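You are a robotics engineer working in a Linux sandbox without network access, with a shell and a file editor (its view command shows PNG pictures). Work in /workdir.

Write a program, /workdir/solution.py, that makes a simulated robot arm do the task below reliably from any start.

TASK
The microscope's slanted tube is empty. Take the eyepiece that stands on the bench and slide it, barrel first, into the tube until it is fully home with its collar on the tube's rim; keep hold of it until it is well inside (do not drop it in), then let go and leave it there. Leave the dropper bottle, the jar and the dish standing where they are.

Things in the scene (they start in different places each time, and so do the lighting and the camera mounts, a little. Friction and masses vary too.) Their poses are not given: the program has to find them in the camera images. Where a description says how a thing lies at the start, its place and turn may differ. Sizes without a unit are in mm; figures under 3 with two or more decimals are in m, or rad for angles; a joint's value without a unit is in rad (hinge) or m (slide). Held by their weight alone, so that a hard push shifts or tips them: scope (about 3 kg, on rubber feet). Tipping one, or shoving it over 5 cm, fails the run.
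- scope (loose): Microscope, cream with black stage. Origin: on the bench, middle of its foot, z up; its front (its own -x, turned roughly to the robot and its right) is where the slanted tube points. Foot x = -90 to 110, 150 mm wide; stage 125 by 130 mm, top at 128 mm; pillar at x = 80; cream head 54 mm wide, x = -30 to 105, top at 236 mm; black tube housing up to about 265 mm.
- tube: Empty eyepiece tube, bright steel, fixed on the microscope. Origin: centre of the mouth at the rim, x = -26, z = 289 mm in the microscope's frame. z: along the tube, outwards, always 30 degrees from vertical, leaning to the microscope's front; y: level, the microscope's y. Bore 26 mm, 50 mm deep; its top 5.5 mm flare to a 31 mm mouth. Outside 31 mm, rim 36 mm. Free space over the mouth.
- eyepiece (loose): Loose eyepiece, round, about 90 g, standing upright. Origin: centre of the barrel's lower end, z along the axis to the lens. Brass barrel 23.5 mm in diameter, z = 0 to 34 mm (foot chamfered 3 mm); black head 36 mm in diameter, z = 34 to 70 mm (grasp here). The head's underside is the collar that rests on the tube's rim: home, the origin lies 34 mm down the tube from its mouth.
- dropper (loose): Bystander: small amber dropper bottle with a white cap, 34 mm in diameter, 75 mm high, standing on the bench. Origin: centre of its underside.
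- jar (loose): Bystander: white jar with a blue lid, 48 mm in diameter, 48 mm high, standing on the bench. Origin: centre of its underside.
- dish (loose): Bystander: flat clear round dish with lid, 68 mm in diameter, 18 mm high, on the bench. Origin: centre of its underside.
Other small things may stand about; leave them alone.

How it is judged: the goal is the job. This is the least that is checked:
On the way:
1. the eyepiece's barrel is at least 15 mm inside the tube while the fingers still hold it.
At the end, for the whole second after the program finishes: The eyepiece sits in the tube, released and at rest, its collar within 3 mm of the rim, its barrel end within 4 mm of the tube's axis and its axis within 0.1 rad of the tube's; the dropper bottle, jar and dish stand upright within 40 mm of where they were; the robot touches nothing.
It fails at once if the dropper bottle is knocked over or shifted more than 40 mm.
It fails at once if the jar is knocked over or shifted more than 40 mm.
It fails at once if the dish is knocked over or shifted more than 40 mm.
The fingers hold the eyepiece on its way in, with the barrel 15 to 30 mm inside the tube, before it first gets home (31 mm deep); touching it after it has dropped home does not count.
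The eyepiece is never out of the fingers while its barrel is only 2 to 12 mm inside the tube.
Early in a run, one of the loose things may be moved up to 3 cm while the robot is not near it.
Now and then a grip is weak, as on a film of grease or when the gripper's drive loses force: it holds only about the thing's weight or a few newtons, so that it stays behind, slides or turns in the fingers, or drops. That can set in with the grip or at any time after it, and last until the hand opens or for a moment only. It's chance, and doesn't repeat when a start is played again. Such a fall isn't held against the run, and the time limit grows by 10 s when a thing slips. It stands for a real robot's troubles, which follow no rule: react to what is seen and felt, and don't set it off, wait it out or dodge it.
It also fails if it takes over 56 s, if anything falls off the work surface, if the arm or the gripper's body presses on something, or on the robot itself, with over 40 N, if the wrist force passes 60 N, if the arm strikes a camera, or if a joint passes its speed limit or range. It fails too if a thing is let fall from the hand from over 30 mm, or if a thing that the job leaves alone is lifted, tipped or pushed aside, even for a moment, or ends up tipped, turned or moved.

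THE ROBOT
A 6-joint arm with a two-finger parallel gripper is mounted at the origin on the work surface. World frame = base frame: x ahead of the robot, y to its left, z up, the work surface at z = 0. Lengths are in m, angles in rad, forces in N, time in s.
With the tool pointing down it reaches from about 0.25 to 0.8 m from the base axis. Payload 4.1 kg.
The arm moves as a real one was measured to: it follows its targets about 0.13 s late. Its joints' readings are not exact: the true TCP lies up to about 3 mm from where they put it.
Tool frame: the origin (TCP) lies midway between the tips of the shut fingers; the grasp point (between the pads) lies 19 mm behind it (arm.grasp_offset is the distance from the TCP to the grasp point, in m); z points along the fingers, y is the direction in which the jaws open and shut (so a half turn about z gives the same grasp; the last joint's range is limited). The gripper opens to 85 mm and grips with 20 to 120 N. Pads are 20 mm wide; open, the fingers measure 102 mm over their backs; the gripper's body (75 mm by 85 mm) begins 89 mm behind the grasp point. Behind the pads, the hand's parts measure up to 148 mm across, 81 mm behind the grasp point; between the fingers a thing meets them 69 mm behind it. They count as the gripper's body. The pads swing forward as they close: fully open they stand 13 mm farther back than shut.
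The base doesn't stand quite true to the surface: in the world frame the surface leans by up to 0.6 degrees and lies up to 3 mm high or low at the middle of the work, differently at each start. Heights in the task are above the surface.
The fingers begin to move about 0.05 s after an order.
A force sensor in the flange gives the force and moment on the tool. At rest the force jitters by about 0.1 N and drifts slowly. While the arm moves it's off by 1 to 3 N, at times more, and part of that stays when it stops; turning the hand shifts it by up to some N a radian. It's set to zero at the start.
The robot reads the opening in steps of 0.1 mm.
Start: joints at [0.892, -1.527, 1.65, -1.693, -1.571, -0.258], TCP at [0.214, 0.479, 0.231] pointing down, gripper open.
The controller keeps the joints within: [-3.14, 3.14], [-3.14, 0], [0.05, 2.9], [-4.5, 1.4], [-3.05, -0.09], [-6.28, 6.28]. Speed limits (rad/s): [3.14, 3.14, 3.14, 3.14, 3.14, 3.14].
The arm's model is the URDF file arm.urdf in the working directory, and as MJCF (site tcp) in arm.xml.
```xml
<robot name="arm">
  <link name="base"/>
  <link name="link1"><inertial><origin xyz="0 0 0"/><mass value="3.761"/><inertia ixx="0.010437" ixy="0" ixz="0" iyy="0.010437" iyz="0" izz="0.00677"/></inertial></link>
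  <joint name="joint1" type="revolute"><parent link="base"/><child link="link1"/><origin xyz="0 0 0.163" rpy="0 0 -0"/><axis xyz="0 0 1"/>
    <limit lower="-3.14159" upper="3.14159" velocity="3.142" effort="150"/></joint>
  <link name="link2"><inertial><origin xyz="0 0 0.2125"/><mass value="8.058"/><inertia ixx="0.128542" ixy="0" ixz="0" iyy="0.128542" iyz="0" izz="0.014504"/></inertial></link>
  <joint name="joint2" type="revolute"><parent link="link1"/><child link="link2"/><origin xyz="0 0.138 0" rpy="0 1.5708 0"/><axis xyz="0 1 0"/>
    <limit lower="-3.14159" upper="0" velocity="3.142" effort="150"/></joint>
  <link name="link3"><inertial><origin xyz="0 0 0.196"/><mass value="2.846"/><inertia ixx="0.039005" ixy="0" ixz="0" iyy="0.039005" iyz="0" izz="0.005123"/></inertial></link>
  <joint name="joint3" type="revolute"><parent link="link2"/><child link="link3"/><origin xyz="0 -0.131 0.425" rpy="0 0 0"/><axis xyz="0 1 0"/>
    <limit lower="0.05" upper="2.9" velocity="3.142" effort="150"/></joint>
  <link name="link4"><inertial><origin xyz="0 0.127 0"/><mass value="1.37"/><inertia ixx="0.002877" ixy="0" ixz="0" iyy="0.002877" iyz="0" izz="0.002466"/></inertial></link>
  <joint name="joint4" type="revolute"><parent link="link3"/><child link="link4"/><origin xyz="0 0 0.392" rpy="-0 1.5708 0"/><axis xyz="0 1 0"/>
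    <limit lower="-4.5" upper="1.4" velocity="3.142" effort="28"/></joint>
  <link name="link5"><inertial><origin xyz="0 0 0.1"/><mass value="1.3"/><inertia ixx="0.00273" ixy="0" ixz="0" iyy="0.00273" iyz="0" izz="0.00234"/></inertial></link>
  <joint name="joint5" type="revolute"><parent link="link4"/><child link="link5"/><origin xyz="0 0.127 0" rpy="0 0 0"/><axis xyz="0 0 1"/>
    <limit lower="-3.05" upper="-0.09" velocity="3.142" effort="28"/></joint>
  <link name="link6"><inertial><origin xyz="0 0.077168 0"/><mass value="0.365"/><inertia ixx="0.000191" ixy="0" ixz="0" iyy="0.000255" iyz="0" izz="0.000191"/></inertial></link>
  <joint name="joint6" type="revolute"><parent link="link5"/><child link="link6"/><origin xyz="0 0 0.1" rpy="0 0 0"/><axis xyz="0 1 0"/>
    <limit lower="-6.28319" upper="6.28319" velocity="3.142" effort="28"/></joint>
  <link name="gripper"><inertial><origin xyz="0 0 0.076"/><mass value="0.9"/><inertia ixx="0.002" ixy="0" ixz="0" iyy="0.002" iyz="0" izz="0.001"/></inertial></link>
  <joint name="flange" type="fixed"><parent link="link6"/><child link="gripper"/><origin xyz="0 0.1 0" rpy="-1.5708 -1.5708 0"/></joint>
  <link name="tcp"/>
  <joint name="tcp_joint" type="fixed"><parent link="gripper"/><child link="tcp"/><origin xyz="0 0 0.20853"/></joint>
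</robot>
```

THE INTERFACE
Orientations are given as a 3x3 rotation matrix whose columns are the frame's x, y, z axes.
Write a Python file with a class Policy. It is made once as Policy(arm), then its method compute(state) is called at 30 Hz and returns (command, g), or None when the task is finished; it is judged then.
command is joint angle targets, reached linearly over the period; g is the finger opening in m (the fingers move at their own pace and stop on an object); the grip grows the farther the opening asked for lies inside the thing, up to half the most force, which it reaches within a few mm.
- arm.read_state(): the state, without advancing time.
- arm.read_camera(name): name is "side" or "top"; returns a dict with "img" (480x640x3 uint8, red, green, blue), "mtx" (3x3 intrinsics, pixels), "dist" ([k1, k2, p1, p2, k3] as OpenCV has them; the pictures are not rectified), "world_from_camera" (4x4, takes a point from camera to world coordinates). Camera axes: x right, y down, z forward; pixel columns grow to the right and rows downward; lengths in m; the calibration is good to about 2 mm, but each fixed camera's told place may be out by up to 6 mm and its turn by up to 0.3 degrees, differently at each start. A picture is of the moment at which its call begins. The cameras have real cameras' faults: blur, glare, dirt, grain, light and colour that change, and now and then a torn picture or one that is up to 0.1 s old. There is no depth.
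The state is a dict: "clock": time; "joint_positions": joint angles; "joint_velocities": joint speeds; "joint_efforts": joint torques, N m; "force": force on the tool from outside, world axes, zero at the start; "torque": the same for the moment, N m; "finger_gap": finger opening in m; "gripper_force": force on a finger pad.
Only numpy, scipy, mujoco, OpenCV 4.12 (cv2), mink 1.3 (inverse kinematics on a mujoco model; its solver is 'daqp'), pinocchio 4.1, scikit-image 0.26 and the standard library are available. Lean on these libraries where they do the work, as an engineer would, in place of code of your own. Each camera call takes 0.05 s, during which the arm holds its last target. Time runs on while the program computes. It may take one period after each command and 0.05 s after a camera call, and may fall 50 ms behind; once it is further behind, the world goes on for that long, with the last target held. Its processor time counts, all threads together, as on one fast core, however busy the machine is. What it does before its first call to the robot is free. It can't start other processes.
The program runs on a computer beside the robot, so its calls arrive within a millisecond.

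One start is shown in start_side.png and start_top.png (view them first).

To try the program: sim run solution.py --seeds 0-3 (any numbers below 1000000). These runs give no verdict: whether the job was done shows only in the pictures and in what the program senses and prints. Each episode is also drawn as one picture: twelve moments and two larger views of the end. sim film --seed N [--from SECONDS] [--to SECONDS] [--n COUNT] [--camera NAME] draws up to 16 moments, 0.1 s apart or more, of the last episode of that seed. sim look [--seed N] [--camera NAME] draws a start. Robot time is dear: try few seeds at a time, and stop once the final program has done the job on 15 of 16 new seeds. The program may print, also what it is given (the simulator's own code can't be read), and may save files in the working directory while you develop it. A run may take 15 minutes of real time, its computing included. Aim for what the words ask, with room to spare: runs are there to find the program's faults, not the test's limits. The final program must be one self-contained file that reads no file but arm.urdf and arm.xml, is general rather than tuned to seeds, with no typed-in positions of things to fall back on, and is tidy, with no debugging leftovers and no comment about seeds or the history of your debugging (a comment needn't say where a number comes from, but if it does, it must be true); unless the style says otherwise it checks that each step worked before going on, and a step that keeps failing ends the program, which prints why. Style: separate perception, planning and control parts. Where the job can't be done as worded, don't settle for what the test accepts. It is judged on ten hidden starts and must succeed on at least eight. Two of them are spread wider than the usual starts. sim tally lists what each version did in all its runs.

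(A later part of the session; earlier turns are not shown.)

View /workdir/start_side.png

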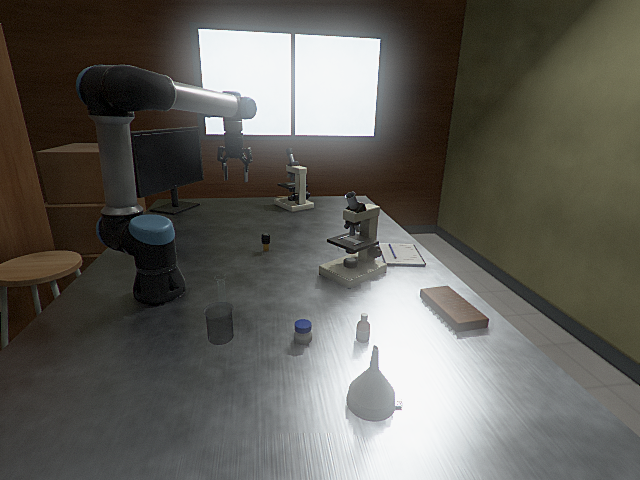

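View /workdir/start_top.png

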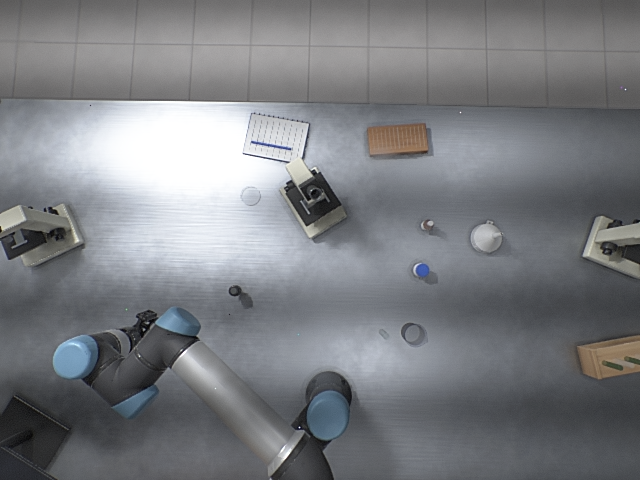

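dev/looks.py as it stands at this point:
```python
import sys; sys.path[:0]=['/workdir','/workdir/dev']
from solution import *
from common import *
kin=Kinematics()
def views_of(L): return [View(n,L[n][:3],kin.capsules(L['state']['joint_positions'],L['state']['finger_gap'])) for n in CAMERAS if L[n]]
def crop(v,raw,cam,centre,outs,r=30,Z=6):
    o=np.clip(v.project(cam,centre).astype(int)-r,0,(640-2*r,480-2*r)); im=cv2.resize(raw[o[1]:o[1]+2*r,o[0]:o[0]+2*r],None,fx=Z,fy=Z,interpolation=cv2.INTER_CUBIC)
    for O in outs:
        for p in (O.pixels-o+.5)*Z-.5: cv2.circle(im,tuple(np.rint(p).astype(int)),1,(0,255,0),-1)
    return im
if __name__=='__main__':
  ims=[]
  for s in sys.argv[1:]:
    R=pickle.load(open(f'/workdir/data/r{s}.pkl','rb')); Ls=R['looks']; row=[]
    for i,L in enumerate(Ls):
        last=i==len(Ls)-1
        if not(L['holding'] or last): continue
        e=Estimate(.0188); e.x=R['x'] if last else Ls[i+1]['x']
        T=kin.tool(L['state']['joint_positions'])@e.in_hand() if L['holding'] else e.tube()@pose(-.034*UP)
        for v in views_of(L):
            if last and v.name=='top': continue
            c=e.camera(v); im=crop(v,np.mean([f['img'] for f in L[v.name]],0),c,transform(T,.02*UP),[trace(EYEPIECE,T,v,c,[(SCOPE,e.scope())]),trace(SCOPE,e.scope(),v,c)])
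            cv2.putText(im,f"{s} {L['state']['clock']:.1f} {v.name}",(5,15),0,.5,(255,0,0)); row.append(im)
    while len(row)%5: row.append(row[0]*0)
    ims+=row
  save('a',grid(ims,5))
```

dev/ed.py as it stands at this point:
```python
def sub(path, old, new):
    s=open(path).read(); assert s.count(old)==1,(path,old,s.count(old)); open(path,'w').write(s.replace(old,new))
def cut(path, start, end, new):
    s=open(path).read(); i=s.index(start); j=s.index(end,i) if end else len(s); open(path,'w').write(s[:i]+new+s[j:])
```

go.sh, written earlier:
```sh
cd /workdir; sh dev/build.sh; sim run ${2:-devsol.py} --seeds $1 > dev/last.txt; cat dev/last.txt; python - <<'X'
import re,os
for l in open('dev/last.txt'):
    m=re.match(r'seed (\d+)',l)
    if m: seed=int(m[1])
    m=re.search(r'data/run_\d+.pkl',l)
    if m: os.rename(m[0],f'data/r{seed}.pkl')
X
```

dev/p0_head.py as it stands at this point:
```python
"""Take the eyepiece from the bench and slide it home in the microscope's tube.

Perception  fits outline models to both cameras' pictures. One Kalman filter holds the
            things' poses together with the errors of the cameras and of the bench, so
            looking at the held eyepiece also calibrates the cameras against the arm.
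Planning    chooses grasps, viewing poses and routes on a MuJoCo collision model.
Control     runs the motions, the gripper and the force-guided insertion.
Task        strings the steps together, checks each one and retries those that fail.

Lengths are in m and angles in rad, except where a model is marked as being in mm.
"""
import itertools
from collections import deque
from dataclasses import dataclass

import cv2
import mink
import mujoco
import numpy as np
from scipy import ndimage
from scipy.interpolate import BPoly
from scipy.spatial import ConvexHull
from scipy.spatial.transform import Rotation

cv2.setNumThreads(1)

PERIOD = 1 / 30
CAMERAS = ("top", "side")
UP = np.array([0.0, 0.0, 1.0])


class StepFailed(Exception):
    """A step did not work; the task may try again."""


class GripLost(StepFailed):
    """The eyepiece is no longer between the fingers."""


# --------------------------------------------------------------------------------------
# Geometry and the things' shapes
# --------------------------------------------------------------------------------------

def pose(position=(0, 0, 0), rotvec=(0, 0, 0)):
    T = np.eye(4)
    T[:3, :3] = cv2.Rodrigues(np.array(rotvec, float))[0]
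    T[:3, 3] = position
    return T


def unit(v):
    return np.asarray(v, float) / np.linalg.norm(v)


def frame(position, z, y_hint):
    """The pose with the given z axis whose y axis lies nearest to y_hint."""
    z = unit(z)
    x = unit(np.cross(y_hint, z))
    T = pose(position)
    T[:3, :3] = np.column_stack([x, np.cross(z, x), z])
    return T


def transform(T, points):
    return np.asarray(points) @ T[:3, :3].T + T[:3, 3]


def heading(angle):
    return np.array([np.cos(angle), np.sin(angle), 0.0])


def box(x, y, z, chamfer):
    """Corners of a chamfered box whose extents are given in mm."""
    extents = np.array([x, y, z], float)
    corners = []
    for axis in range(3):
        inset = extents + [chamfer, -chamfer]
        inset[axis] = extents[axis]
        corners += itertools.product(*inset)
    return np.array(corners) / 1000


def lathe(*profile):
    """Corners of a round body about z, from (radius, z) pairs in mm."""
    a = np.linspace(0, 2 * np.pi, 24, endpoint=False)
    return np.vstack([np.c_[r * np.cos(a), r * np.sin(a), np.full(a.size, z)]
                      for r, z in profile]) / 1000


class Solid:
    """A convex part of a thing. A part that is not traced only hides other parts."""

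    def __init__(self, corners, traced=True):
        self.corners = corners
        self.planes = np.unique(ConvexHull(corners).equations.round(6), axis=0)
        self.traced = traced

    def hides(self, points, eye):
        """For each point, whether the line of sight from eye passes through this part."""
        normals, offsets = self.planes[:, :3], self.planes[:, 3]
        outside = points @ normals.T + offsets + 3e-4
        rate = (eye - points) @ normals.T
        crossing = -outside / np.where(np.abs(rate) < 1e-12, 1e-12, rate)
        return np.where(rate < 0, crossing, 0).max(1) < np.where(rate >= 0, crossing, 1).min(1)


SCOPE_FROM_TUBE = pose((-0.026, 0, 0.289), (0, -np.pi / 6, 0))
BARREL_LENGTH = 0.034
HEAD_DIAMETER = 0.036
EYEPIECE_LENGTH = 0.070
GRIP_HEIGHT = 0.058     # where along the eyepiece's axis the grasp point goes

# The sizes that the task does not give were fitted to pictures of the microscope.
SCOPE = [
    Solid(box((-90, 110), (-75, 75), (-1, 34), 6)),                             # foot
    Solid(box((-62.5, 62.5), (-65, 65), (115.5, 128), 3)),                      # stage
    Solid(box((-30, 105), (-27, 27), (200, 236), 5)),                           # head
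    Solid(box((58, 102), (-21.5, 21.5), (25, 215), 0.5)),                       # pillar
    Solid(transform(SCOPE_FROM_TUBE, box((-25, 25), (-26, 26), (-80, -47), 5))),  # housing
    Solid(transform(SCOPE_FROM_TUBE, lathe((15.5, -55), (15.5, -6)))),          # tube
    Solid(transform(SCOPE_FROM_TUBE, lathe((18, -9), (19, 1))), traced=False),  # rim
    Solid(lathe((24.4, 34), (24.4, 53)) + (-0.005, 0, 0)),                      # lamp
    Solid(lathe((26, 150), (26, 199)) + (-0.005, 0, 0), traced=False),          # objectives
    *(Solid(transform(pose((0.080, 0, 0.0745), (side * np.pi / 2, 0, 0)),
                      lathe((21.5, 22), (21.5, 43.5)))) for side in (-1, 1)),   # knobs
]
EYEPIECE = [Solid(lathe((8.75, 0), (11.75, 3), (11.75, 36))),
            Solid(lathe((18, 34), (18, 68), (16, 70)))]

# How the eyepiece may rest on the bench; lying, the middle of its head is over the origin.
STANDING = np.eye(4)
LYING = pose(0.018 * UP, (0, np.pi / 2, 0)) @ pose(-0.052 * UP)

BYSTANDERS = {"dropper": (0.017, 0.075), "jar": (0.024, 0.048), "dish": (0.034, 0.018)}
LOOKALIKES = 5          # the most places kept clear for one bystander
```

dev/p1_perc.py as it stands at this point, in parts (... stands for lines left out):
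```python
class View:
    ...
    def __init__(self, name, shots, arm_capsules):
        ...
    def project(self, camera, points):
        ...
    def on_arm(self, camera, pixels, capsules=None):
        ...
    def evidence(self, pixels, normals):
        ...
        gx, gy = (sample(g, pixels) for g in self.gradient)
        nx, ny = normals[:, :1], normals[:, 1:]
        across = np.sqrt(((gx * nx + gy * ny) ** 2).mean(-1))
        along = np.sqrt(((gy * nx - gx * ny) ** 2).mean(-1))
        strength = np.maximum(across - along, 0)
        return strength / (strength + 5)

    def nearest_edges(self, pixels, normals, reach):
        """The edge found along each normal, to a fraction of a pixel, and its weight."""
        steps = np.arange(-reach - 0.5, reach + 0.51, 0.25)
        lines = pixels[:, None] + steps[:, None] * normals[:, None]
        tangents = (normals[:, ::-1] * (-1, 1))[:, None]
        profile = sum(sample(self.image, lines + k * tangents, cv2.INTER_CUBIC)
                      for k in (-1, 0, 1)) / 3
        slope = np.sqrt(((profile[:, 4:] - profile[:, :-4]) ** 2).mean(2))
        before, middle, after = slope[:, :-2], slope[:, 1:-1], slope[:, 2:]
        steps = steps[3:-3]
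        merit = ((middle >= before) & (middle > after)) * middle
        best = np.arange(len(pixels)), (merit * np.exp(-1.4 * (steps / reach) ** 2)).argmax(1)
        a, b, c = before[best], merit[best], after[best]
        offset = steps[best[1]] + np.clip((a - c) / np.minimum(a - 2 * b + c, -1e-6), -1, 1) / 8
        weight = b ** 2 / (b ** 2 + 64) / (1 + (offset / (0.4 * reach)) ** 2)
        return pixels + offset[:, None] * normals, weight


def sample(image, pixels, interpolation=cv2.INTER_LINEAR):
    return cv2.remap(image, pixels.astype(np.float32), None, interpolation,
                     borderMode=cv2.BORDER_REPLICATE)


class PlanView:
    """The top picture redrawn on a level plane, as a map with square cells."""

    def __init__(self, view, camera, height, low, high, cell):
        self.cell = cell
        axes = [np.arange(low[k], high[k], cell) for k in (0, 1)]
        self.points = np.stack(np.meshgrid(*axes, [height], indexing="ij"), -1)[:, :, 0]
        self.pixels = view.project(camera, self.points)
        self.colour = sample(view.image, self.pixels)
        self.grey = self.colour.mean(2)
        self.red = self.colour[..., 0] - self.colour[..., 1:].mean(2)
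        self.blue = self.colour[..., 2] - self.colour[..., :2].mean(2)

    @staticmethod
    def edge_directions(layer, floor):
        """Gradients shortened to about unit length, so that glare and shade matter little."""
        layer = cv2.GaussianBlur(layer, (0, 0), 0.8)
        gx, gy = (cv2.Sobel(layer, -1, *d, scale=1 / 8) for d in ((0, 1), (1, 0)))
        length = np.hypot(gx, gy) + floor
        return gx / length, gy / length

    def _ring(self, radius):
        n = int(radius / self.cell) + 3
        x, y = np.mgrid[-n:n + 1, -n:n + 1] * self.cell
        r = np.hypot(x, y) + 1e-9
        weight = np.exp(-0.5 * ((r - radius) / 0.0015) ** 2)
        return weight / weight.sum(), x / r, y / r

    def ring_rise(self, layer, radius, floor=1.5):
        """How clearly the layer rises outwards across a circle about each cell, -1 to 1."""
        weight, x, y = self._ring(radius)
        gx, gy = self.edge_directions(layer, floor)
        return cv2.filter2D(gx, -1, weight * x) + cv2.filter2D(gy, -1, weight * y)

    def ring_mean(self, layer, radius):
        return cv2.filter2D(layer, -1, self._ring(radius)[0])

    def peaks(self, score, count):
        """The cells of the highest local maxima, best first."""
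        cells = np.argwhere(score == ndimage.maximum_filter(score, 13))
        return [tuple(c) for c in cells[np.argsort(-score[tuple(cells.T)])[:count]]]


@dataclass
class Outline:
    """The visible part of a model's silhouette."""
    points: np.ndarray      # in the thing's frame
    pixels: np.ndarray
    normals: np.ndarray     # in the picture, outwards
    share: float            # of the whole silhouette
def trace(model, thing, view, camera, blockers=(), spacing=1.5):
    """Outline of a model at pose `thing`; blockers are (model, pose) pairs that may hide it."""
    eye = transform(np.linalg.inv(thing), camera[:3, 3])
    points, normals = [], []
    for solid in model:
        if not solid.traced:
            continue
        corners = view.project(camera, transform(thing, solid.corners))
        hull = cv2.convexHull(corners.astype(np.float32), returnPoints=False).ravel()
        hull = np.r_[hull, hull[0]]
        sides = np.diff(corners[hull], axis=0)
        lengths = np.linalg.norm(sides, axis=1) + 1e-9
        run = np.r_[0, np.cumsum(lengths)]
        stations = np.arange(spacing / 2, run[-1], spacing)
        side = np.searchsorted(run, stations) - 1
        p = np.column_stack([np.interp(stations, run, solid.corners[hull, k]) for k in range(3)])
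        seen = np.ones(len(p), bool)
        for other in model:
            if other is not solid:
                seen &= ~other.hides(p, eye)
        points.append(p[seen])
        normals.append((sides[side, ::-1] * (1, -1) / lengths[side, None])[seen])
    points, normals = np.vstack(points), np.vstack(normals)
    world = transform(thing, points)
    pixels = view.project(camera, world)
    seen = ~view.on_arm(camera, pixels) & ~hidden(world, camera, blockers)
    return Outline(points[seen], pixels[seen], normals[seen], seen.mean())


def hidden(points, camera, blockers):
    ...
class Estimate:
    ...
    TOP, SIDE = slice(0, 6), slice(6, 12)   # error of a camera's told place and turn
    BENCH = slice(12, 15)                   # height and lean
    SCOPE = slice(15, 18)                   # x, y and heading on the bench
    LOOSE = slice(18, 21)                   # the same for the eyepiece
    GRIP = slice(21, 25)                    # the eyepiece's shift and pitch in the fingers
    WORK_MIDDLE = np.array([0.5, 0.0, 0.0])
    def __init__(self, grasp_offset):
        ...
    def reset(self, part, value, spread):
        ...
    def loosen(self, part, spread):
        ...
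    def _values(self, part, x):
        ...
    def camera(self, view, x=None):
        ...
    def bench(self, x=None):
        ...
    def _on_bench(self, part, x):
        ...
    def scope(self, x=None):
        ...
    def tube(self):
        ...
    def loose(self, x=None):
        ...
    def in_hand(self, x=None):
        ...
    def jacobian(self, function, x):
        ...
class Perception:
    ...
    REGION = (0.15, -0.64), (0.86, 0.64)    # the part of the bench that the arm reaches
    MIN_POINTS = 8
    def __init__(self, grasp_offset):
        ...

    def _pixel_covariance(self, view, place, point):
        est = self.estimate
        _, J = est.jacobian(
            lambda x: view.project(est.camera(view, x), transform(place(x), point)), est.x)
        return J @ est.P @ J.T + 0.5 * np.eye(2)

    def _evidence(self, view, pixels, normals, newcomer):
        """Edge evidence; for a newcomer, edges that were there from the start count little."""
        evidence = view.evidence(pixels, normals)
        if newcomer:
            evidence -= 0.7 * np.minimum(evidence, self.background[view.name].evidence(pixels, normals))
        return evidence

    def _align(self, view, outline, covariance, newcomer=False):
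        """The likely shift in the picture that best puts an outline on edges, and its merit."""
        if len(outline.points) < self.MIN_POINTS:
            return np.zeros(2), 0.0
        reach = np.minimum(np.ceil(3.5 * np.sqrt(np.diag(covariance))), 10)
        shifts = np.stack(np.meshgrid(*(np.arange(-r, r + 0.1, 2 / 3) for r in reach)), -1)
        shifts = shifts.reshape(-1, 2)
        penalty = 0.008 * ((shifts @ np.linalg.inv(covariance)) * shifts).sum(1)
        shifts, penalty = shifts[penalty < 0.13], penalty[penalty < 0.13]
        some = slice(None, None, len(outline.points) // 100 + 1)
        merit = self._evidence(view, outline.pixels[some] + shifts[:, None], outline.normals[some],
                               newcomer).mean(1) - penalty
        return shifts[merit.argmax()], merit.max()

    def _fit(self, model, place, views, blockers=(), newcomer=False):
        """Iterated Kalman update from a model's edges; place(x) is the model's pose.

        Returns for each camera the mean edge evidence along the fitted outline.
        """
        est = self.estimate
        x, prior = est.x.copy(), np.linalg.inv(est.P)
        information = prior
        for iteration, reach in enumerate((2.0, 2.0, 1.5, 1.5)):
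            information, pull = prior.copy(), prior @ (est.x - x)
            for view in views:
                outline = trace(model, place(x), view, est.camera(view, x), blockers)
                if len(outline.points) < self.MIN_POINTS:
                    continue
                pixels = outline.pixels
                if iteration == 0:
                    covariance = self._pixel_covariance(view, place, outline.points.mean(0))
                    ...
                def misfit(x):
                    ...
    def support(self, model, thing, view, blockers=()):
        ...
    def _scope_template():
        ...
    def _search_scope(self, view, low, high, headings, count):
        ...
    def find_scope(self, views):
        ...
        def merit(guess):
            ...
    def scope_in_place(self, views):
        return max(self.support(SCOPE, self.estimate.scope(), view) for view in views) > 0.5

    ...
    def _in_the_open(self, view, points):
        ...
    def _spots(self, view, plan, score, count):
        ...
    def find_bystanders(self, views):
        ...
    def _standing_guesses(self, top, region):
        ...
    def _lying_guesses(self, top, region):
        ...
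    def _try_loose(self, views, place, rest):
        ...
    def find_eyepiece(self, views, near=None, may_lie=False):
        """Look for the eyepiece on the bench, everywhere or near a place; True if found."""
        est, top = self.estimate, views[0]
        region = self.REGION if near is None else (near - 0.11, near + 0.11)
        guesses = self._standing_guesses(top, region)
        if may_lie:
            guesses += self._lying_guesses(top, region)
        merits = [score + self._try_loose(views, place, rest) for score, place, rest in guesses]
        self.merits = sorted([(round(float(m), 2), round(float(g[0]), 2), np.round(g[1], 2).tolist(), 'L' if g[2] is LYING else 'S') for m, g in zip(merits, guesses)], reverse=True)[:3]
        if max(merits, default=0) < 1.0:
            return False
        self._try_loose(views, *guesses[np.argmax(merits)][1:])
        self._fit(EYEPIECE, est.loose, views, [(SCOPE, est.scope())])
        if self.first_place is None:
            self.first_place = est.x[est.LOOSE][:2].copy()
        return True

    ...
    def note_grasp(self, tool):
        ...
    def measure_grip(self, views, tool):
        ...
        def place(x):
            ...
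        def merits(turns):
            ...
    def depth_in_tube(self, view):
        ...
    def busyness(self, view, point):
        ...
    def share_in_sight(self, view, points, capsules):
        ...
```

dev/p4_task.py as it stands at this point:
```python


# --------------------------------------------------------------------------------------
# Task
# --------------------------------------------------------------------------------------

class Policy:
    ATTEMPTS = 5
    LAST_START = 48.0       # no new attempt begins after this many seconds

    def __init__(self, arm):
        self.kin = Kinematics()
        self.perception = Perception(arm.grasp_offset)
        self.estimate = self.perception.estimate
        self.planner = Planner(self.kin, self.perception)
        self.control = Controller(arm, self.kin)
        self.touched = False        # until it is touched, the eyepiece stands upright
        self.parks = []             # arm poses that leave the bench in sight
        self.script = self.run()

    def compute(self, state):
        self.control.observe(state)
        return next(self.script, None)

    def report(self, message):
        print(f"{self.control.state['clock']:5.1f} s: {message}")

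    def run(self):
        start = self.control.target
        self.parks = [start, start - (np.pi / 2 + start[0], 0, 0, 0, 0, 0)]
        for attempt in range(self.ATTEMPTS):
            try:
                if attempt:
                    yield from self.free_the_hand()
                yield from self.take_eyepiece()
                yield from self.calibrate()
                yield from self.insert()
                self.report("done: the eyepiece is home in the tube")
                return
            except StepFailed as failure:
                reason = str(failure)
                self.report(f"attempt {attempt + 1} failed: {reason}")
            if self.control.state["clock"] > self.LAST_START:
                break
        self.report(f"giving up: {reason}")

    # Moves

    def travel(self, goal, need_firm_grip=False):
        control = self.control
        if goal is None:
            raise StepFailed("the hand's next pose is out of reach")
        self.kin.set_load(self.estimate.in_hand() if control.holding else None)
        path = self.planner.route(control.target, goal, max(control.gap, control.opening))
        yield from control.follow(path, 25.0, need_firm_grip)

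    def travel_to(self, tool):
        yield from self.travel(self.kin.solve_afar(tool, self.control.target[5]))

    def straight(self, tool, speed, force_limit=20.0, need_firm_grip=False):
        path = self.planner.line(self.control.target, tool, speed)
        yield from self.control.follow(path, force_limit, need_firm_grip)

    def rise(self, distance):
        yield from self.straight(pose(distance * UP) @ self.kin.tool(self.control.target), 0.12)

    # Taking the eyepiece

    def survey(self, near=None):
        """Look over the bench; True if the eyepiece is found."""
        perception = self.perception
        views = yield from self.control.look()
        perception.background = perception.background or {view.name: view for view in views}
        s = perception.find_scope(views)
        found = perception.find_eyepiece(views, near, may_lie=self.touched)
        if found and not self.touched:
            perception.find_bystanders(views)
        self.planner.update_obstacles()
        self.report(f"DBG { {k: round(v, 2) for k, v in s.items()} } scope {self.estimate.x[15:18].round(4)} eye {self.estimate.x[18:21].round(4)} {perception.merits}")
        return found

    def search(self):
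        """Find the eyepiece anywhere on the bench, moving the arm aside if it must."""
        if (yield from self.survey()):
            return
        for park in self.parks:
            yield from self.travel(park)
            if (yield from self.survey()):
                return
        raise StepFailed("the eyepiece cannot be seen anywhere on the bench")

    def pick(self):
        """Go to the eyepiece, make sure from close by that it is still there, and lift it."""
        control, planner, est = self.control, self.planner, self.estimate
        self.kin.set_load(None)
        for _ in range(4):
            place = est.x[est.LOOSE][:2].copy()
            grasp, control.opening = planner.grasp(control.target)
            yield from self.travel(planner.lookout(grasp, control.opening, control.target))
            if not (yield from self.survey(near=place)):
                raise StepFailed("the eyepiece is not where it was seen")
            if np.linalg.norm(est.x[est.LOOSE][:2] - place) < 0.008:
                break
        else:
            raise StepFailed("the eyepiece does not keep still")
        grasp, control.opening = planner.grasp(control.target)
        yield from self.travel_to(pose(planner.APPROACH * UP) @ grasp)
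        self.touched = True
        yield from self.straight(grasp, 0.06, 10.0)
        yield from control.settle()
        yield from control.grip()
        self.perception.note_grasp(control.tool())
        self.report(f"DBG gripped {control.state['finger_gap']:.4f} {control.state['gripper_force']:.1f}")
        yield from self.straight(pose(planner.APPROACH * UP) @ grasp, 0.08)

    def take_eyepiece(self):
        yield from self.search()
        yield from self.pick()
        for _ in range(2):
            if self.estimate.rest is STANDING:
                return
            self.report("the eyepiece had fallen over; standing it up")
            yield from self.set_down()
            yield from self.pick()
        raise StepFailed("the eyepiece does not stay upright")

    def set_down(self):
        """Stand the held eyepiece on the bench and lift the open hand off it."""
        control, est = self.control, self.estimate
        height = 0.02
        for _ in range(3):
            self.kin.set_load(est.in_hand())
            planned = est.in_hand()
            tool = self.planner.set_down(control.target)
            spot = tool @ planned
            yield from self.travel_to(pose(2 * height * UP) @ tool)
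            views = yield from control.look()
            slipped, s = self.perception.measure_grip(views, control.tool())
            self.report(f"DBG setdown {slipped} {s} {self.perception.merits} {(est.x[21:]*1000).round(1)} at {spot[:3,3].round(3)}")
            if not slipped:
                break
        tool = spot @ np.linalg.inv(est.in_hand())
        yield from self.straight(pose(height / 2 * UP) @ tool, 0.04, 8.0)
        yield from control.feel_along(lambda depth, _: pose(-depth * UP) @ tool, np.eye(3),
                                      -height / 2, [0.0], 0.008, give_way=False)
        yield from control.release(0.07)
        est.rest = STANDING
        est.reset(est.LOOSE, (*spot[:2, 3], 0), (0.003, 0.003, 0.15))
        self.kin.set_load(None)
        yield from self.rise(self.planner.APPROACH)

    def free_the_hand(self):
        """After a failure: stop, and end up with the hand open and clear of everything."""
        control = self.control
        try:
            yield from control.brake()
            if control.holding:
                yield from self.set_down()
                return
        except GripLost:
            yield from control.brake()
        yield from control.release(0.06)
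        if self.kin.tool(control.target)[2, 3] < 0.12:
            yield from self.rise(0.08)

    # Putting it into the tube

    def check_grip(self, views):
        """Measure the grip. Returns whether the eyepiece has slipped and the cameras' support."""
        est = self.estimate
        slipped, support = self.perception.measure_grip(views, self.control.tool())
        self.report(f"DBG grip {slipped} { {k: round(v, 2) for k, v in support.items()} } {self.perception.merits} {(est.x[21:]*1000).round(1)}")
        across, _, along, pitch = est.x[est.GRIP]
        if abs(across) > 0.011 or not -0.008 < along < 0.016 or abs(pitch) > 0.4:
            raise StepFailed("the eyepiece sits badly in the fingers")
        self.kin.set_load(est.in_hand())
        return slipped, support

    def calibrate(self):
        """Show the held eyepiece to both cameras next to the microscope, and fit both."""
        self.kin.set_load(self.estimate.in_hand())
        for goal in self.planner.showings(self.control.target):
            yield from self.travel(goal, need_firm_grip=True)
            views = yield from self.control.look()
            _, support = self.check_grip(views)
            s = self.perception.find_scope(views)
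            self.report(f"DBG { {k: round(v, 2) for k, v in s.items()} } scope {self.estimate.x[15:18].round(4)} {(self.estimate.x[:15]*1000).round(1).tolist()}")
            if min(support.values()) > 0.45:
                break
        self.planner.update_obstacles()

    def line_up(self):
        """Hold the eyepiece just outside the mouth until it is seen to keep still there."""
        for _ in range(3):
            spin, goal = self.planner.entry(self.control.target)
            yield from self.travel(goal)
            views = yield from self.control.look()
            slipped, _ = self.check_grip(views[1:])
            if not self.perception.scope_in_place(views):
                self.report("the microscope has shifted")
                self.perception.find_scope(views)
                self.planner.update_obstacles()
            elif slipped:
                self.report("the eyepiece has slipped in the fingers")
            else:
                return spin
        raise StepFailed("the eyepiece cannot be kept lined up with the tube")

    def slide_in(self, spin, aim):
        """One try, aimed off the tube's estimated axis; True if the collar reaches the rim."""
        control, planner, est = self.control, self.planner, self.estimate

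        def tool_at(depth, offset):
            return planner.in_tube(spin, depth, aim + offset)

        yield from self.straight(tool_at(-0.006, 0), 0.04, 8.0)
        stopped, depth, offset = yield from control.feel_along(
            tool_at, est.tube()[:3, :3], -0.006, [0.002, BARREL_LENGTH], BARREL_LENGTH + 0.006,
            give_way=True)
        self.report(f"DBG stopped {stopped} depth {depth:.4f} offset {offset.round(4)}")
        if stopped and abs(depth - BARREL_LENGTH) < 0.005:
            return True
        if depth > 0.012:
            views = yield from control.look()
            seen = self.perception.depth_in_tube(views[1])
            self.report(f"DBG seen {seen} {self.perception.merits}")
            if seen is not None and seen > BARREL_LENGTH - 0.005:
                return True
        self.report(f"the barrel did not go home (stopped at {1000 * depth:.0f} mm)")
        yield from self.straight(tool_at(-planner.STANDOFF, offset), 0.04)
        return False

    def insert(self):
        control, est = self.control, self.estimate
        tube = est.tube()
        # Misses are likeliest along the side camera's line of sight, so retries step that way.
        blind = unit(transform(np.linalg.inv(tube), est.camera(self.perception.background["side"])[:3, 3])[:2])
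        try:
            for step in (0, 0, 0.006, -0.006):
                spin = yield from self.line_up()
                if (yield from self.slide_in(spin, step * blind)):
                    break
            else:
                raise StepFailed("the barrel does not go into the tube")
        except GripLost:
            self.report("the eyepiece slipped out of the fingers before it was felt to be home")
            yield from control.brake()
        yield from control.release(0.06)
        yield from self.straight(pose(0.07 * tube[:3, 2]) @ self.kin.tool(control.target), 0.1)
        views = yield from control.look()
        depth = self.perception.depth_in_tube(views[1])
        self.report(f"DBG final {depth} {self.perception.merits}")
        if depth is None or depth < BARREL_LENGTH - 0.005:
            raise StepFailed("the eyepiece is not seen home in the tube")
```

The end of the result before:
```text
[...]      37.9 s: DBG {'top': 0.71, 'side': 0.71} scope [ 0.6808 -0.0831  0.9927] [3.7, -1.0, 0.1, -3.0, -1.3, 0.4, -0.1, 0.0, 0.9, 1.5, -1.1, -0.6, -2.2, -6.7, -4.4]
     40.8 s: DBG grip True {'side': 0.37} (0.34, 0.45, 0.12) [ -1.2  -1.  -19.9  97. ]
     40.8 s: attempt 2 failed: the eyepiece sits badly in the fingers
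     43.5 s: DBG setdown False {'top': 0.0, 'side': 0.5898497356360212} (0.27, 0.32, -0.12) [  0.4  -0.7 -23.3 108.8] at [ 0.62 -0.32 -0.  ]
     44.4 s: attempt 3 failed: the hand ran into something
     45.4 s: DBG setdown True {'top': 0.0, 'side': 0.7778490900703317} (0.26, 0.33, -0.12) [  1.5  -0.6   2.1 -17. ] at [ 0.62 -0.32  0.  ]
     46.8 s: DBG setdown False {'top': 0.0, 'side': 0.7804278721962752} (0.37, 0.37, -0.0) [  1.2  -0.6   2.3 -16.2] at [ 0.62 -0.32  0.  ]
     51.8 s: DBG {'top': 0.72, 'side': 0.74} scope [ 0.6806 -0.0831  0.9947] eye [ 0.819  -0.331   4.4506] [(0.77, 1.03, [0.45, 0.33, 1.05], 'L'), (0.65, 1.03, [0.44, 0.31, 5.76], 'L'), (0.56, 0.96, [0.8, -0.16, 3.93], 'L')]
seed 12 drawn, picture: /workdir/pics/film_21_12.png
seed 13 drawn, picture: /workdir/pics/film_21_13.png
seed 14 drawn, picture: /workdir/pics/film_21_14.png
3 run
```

```bash
cd /workdir; cat > dev/t2.py <<'E'
from looks import *
R=pickle.load(open('/workdir/data/r14.pkl','rb')) if 0 else None
E
ls data; ls -t data/run_* 2>/dev/null
```

View /workdir/pics/film_21_14.png

```text
r0.pkl
r11.pkl
r12.pkl
r13.pkl
r2.pkl
r3.pkl
r8.pkl
r9.pkl
s0.pkl
s1.pkl
s10.pkl
s11.pkl
s2.pkl
s3.pkl
s4.pkl
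s5.pkl
s6.pkl
s7.pkl
s8.pkl
s9.pkl
```

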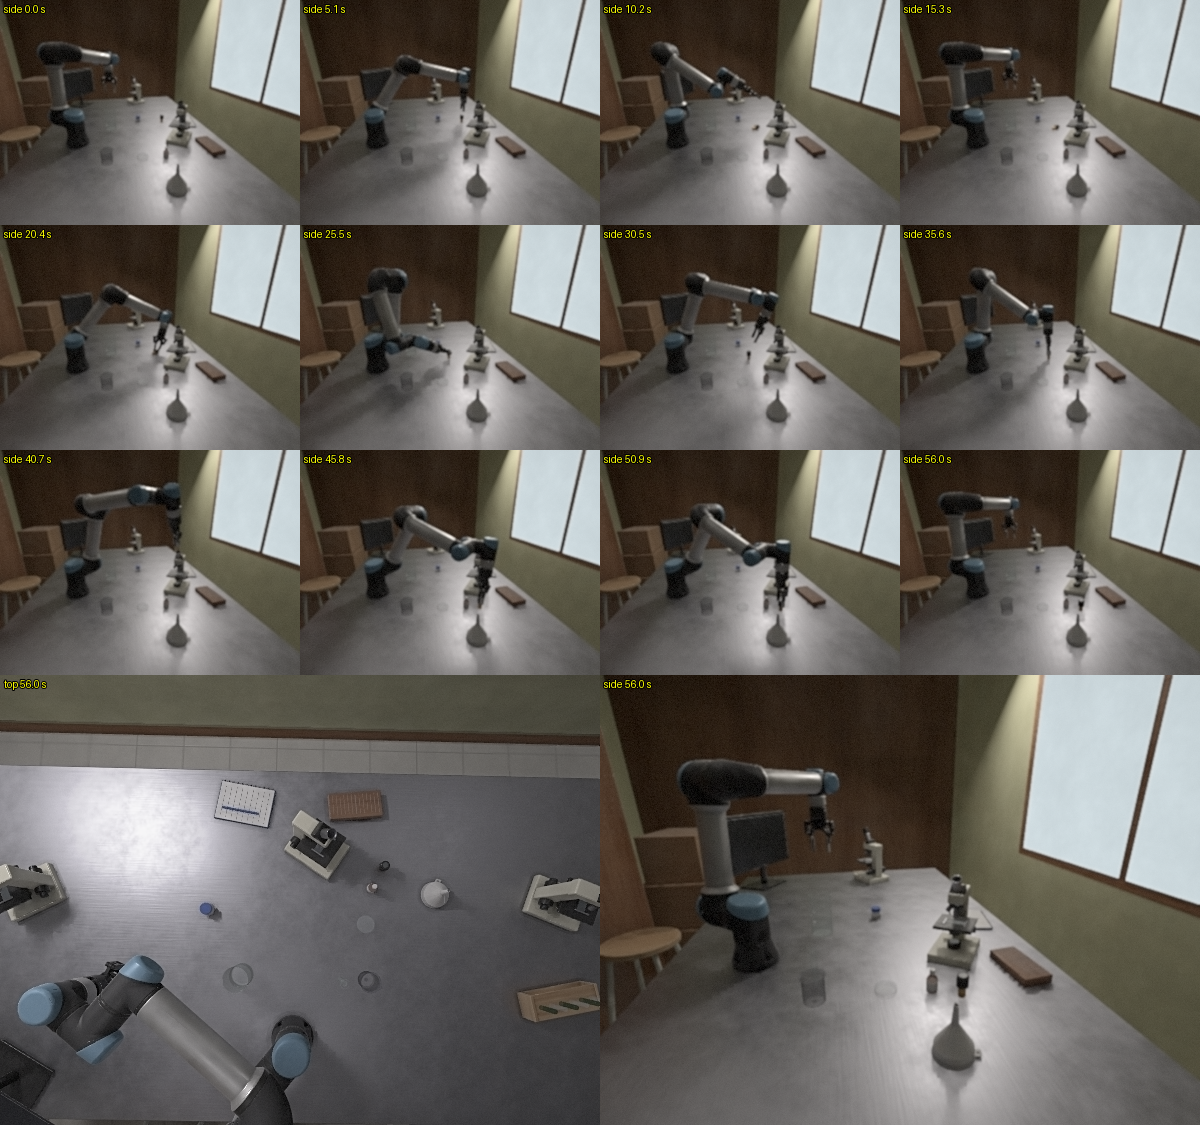

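```bash
cd /workdir/dev; python - <<'E'
from ed import *
sub('rec.py','TMAX=64','TMAX=54.5')
p='p0_head.py'
sub(p,'''    def __init__(self, corners, traced=True):
''','''    def __init__(self, corners, traced=True, brass=False):
''')
sub(p,'''        self.traced = traced
''','''        self.traced = traced
        self.brass = brass
''')
sub(p,'(11.75, 36))),','(11.75, 36)), brass=True),')
p='p1_perc.py'
sub(p,'''    def nearest_edges(''','''    def brass_evidence(self, pixels, normals):
        """How much yellower it is just inside an outline than just outside, from 0 to 1."""
        inside, outside = (sample(self.image, pixels + side * normals) for side in (-1.3, 1.3))
        inside, outside = ((c[..., 0] - c[..., 2]) / (c.sum(-1) + 40) for c in (inside, outside))
        excess = np.maximum(inside - outside, 0)
        return excess / (excess + 0.04)

    def nearest_edges(''')
sub(p,'''    share: float ''','''    brass: np.ndarray       # which points lie on a brass part
    share: float ''')
sub(p,'points, normals = [], []','points, normals, brass = [], [], []')
sub(p,'''        points.append(p[seen])
''','''        points.append(p[seen])
        brass += [solid.brass] * seen.sum()
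''')
sub(p,'normals[seen], seen.mean())','normals[seen], np.array(brass)[seen], seen.mean())')
cut(p,'    def _evidence(','    def _fit(','''    def _align(self, view, outline, covariance, newcomer=False):
        """The likely shift in the picture that best puts an outline on edges, and its merit.

        A newcomer is a thing that was not at this place in the first views: the edges seen
        there count little, and its brass has to show.
        """
        if len(outline.points) < self.MIN_POINTS:
            return np.zeros(2), 0.0
        reach = np.minimum(np.ceil(3.5 * np.sqrt(np.diag(covariance))), 10)
        shifts = np.stack(np.meshgrid(*(np.arange(-r, r + 0.1, 2 / 3) for r in reach)), -1)
        shifts = shifts.reshape(-1, 2)
        penalty = 0.008 * ((shifts @ np.linalg.inv(covariance)) * shifts).sum(1)
        shifts, penalty = shifts[penalty < 0.13], penalty[penalty < 0.13]
        some = slice(None, None, len(outline.points) // 100 + 1)
        pixels, normals, brass = (outline.pixels[some] + shifts[:, None], outline.normals[some],
                                  outline.brass[some])
        evidence = view.evidence(pixels, normals)
        if newcomer:
            evidence -= 0.7 * np.minimum(evidence, self.background[view.name].evidence(pixels, normals))
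        merit = evidence.mean(1)
        if newcomer and brass.sum() >= self.MIN_POINTS:
            merit = 0.6 * merit + 0.4 * view.brass_evidence(pixels[:, brass], normals[brass]).mean(1)
        merit -= penalty
        return shifts[merit.argmax()], merit.max()

''')
sub(p,'''        return max(self.support(SCOPE, self.estimate.scope(), view) for view in views) > 0.5
''','''        """Whether the microscope still stands where it is thought to, to about a pixel."""
        est = self.estimate
        outlines = [trace(SCOPE, est.scope(), view, est.camera(view), spacing=3) for view in views]
        fits = [self._align(view, outline, 2 * np.eye(2))
                for view, outline in zip(views, outlines) if outline.share > 0.25]
        self.fits = [(s.round(1).tolist(), round(float(m), 2)) for s, m in fits]
        return bool(fits) and all(np.linalg.norm(shift) < 1 and merit > 0.4 for shift, merit in fits)
''')
sub(p,'if max(merits, default=0) < 1.0:','if max(merits, default=0) < (1.25 if may_lie else 1.0):')
p='p4_task.py'
sub(p,'''        s = perception.find_scope(views)
        found''','''        s = {}
        if not (perception.scope_known and perception.scope_in_place(views)):
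            s = perception.find_scope(views)
        found''')
E
cd ..; sh dev/go.sh 14,1,6,7
```

```text
seed 14: ran (22.62 s, 2.08 s of it while the program computed)
  peaks (forces smoothed over 0.04 s; joint_speed as a share of its limit): {'wrist_N': 6.14, 'joint_speed': 0.56}
  printed:
      0.1 s: DBG {'top': 0.71, 'side': 0.68} scope [ 0.6947 -0.0863  0.9905] eye [ 0.6556  0.2606 -0.0201] [(2.33, 1.26, [0.65, 0.26, 0.0], 'S'), (0.7, 0.53, [0.52, -0.3, 0.0], 'S'), (0.58, 0.6, [0.79, 0.3, 0.0], 'S')]
      3.5 s: DBG {} scope [ 0.6941 -0.0868  0.9907] eye [ 0.6549  0.2598 -0.0181] [(2.29, 1.2, [0.65, 0.26, 0.0], 'S'), (1.01, 0.44, [0.65, 0.24, 0.0], 'S'), (0.88, 0.44, [0.63, 0.22, 0.0], 'S')]
      7.6 s: DBG gripped 0.0322 59.3
     10.4 s: DBG grip False {'top': 0.8, 'side': 0.73} (0.66, 0.66, -0.0) [ 2.1 -0.4 -3.7  5.1]
     10.4 s: DBG {'top': 0.72, 'side': 0.71} scope [ 0.6798 -0.0842  0.993 ] [3.2, 0.1, 0.6, -2.9, -0.1, 0.8, -0.5, 0.1, -0.3, 0.9, -1.3, -0.5, -2.5, -7.0, -4.0]
     13.8 s: DBG grip False {'side': 0.41} (0.49, 0.51, 0.12) [ 1.5 -0.1 -2.  -2.7]
     19.4 s: DBG stopped True depth 0.0309 offset [-0.      0.0002]
     21.0 s: DBG final 0.03363417522530345 [0.17, 0.18, 0.21, 0.23, 0.23, 0.25, 0.22, 0.22, 0.24, 0.26, 0.35, 0.39, 0.41, 0.44, 0.47, 0.48, 0.45, 0.43, 0.38, 0.37, 0.38, 0.34]
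     21.0 s: done: the eyepiece is home in the tube
    data/run_1799220500236885305.pkl
seed 1: ran (23.5 s, 2.1 s of it while the program computed)
  peaks (forces smoothed over 0.04 s; joint_speed as a share of its limit): {'wrist_N': 9.91, 'joint_speed': 0.56}
  printed:
      0.1 s: DBG {'top': 0.62, 'side': 0.67} scope [ 0.7104 -0.0486  1.0585] eye [ 0.4239  0.2282 -0.0018] [(1.92, 1.16, [0.42, 0.23, 0.0], 'S'), (0.6, 0.56, [0.21, -0.23, 0.0], 'S'), (0.55, 0.63, [0.51, -0.53, 0.0], 'S')]
      3.5 s: DBG {} scope [ 0.7104 -0.0486  1.0585] eye [0.4239 0.2282 0.0069] [(1.88, 1.13, [0.42, 0.23, 0.0], 'S'), (0.48, 0.3, [0.41, 0.2, 0.0], 'S'), (0.24, 0.44, [0.4, 0.23, 0.0], 'S')]
      7.7 s: DBG gripped 0.0324 58.8
     11.2 s: DBG grip False {'top': 0.69, 'side': 0.56} (0.6, 0.6, -0.0) [ 0.5 -0.7 -1.  17.7]
     11.2 s: DBG {'top': 0.61, 'side': 0.67} scope [ 0.7103 -0.0515  1.0596] [3.1, -1.9, -0.3, 0.2, 1.6, 1.1, -3.7, -1.7, 0.3, 2.0, -1.8, -2.1, -2.2, 3.4, 5.3]
     14.4 s: DBG grip False {'side': 0.48} (0.54, 0.55, -0.0) [ 0.7 -0.5  0.1  6.7]
     20.3 s: DBG stopped True depth 0.0322 offset [ 0.0004 -0.0002]
     21.9 s: DBG final 0.03410646442948753 [0.14, 0.17, 0.2, 0.2, 0.23, 0.23, 0.26, 0.28, 0.33, 0.33, 0.32, 0.35, 0.38, 0.42, 0.44, 0.5, 0.44, 0.38, 0.29, 0.27, 0.3, 0.27]
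     21.9 s: done: the eyepiece is home in the tube
    data/run_1799220508885884011.pkl
seed 6: ran (22.62 s, 1.78 s of it while the program computed)
  peaks (forces smoothed over 0.04 s; joint_speed as a share of its limit): {'wrist_N': 8.82, 'joint_speed': 0.49}
  printed:
      0.1 s: DBG {'top': 0.72, 'side': 0.54} scope [0.5936 0.0742 0.601 ] eye [ 0.4275 -0.2876 -0.0089] [(2.33, 1.48, [0.43, -0.29, 0.0], 'S'), (0.82, 0.7, [0.22, -0.25, 0.0], 'S'), (0.79, 0.76, [0.7, 0.07, 0.0], 'S')]
      5.0 s: DBG {} scope [0.5937 0.0743 0.6008] eye [ 0.4275 -0.2875  0.0079] [(2.31, 1.46, [0.43, -0.29, 0.0], 'S'), (0.53, 0.32, [0.42, -0.26, 0.0], 'S'), (0.32, 0.44, [0.45, -0.33, 0.0], 'S')]
      8.9 s: DBG gripped 0.0324 58.9
     11.2 s: DBG grip False {'top': 0.79, 'side': 0.56} (0.66, 0.66, -0.0) [-2.1  0.3  0.  11.4]
     11.2 s: DBG {'top': 0.74, 'side': 0.53} scope [0.5942 0.0759 0.6016] [-2.8, -0.3, -2.0, 0.3, -0.0, 2.0, -0.1, 2.7, -2.1, -1.0, -2.2, -1.2, 0.7, -0.6, 3.2]
     13.3 s: DBG grip False {'side': 0.57} (0.58, 0.59, -0.0) [-1.2  0.4 -0.3  7.1]
     19.4 s: DBG stopped True depth 0.0336 offset [-0.0002  0.0001]
     21.0 s: DBG final 0.03476922134699441 [0.15, 0.13, 0.16, 0.18, 0.22, 0.2, 0.22, 0.25, 0.26, 0.28, 0.35, 0.39, 0.43, 0.45, 0.49, 0.51, 0.51, 0.49, 0.41, 0.31, 0.32, 0.33]
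     21.0 s: done: the eyepiece is home in the tube
    data/run_1799220505535415605.pkl
seed 7: ran (22.92 s, 1.89 s of it while the program computed)
  peaks (forces smoothed over 0.04 s; joint_speed as a share of its limit): {'wrist_N': 7.43, 'joint_speed': 0.66}
  printed:
      0.1 s: DBG {'top': 0.69, 'side': 0.64} scope [0.6205 0.0432 0.4868] eye [ 0.4022  0.4009 -0.0307] [(2.26, 1.28, [0.4, 0.4, 0.0], 'S'), (0.92, 0.67, [0.53, 0.28, 0.0], 'S'), (0.61, 0.56, [0.73, 0.03, 0.0], 'S')]
      3.0 s: DBG {} scope [0.6205 0.0427 0.4868] eye [ 0.4022  0.4002 -0.0242] [(2.24, 1.26, [0.4, 0.4, 0.0], 'S'), (0.72, 0.38, [0.39, 0.38, 0.0], 'S'), (0.66, 0.32, [0.41, 0.37, 0.0], 'S')]
      6.9 s: DBG gripped 0.0324 59.1
     10.6 s: DBG grip False {'top': 0.71, 'side': 0.59} (0.67, 0.67, -0.0) [-2.5  0.9 -2.5 -8.6]
     10.6 s: DBG {'top': 0.68, 'side': 0.63} scope [0.6443 0.0544 0.4883] [-2.6, 0.2, 0.4, -2.6, 1.6, -0.6, 1.2, 1.5, -1.1, -1.7, -0.1, -0.6, 0.6, 3.2, -3.8]
     13.5 s: DBG grip False {'side': 0.66} (0.68, 0.67, -0.0) [-2.   1.  -2.7 -6.6]
     19.7 s: DBG stopped True depth 0.0346 offset [-0.0002  0.0001]
     21.3 s: DBG final 0.034164503567264054 [0.31, 0.22, 0.21, 0.22, 0.24, 0.28, 0.28, 0.31, 0.36, 0.34, 0.42, 0.48, 0.6, 0.67, 0.7, 0.73, 0.71, 0.67, 0.62, 0.53, 0.46, 0.46]
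     21.3 s: done: the eyepiece is home in the tube
    data/run_1799220503223615881.pkl
seed 1 drawn, picture: /workdir/pics/film_25_1.png
seed 6 drawn, picture: /workdir/pics/film_25_6.png
seed 7 drawn, picture: /workdir/pics/film_25_7.png
seed 14 drawn, picture: /workdir/pics/film_25_14.png
4 run
```

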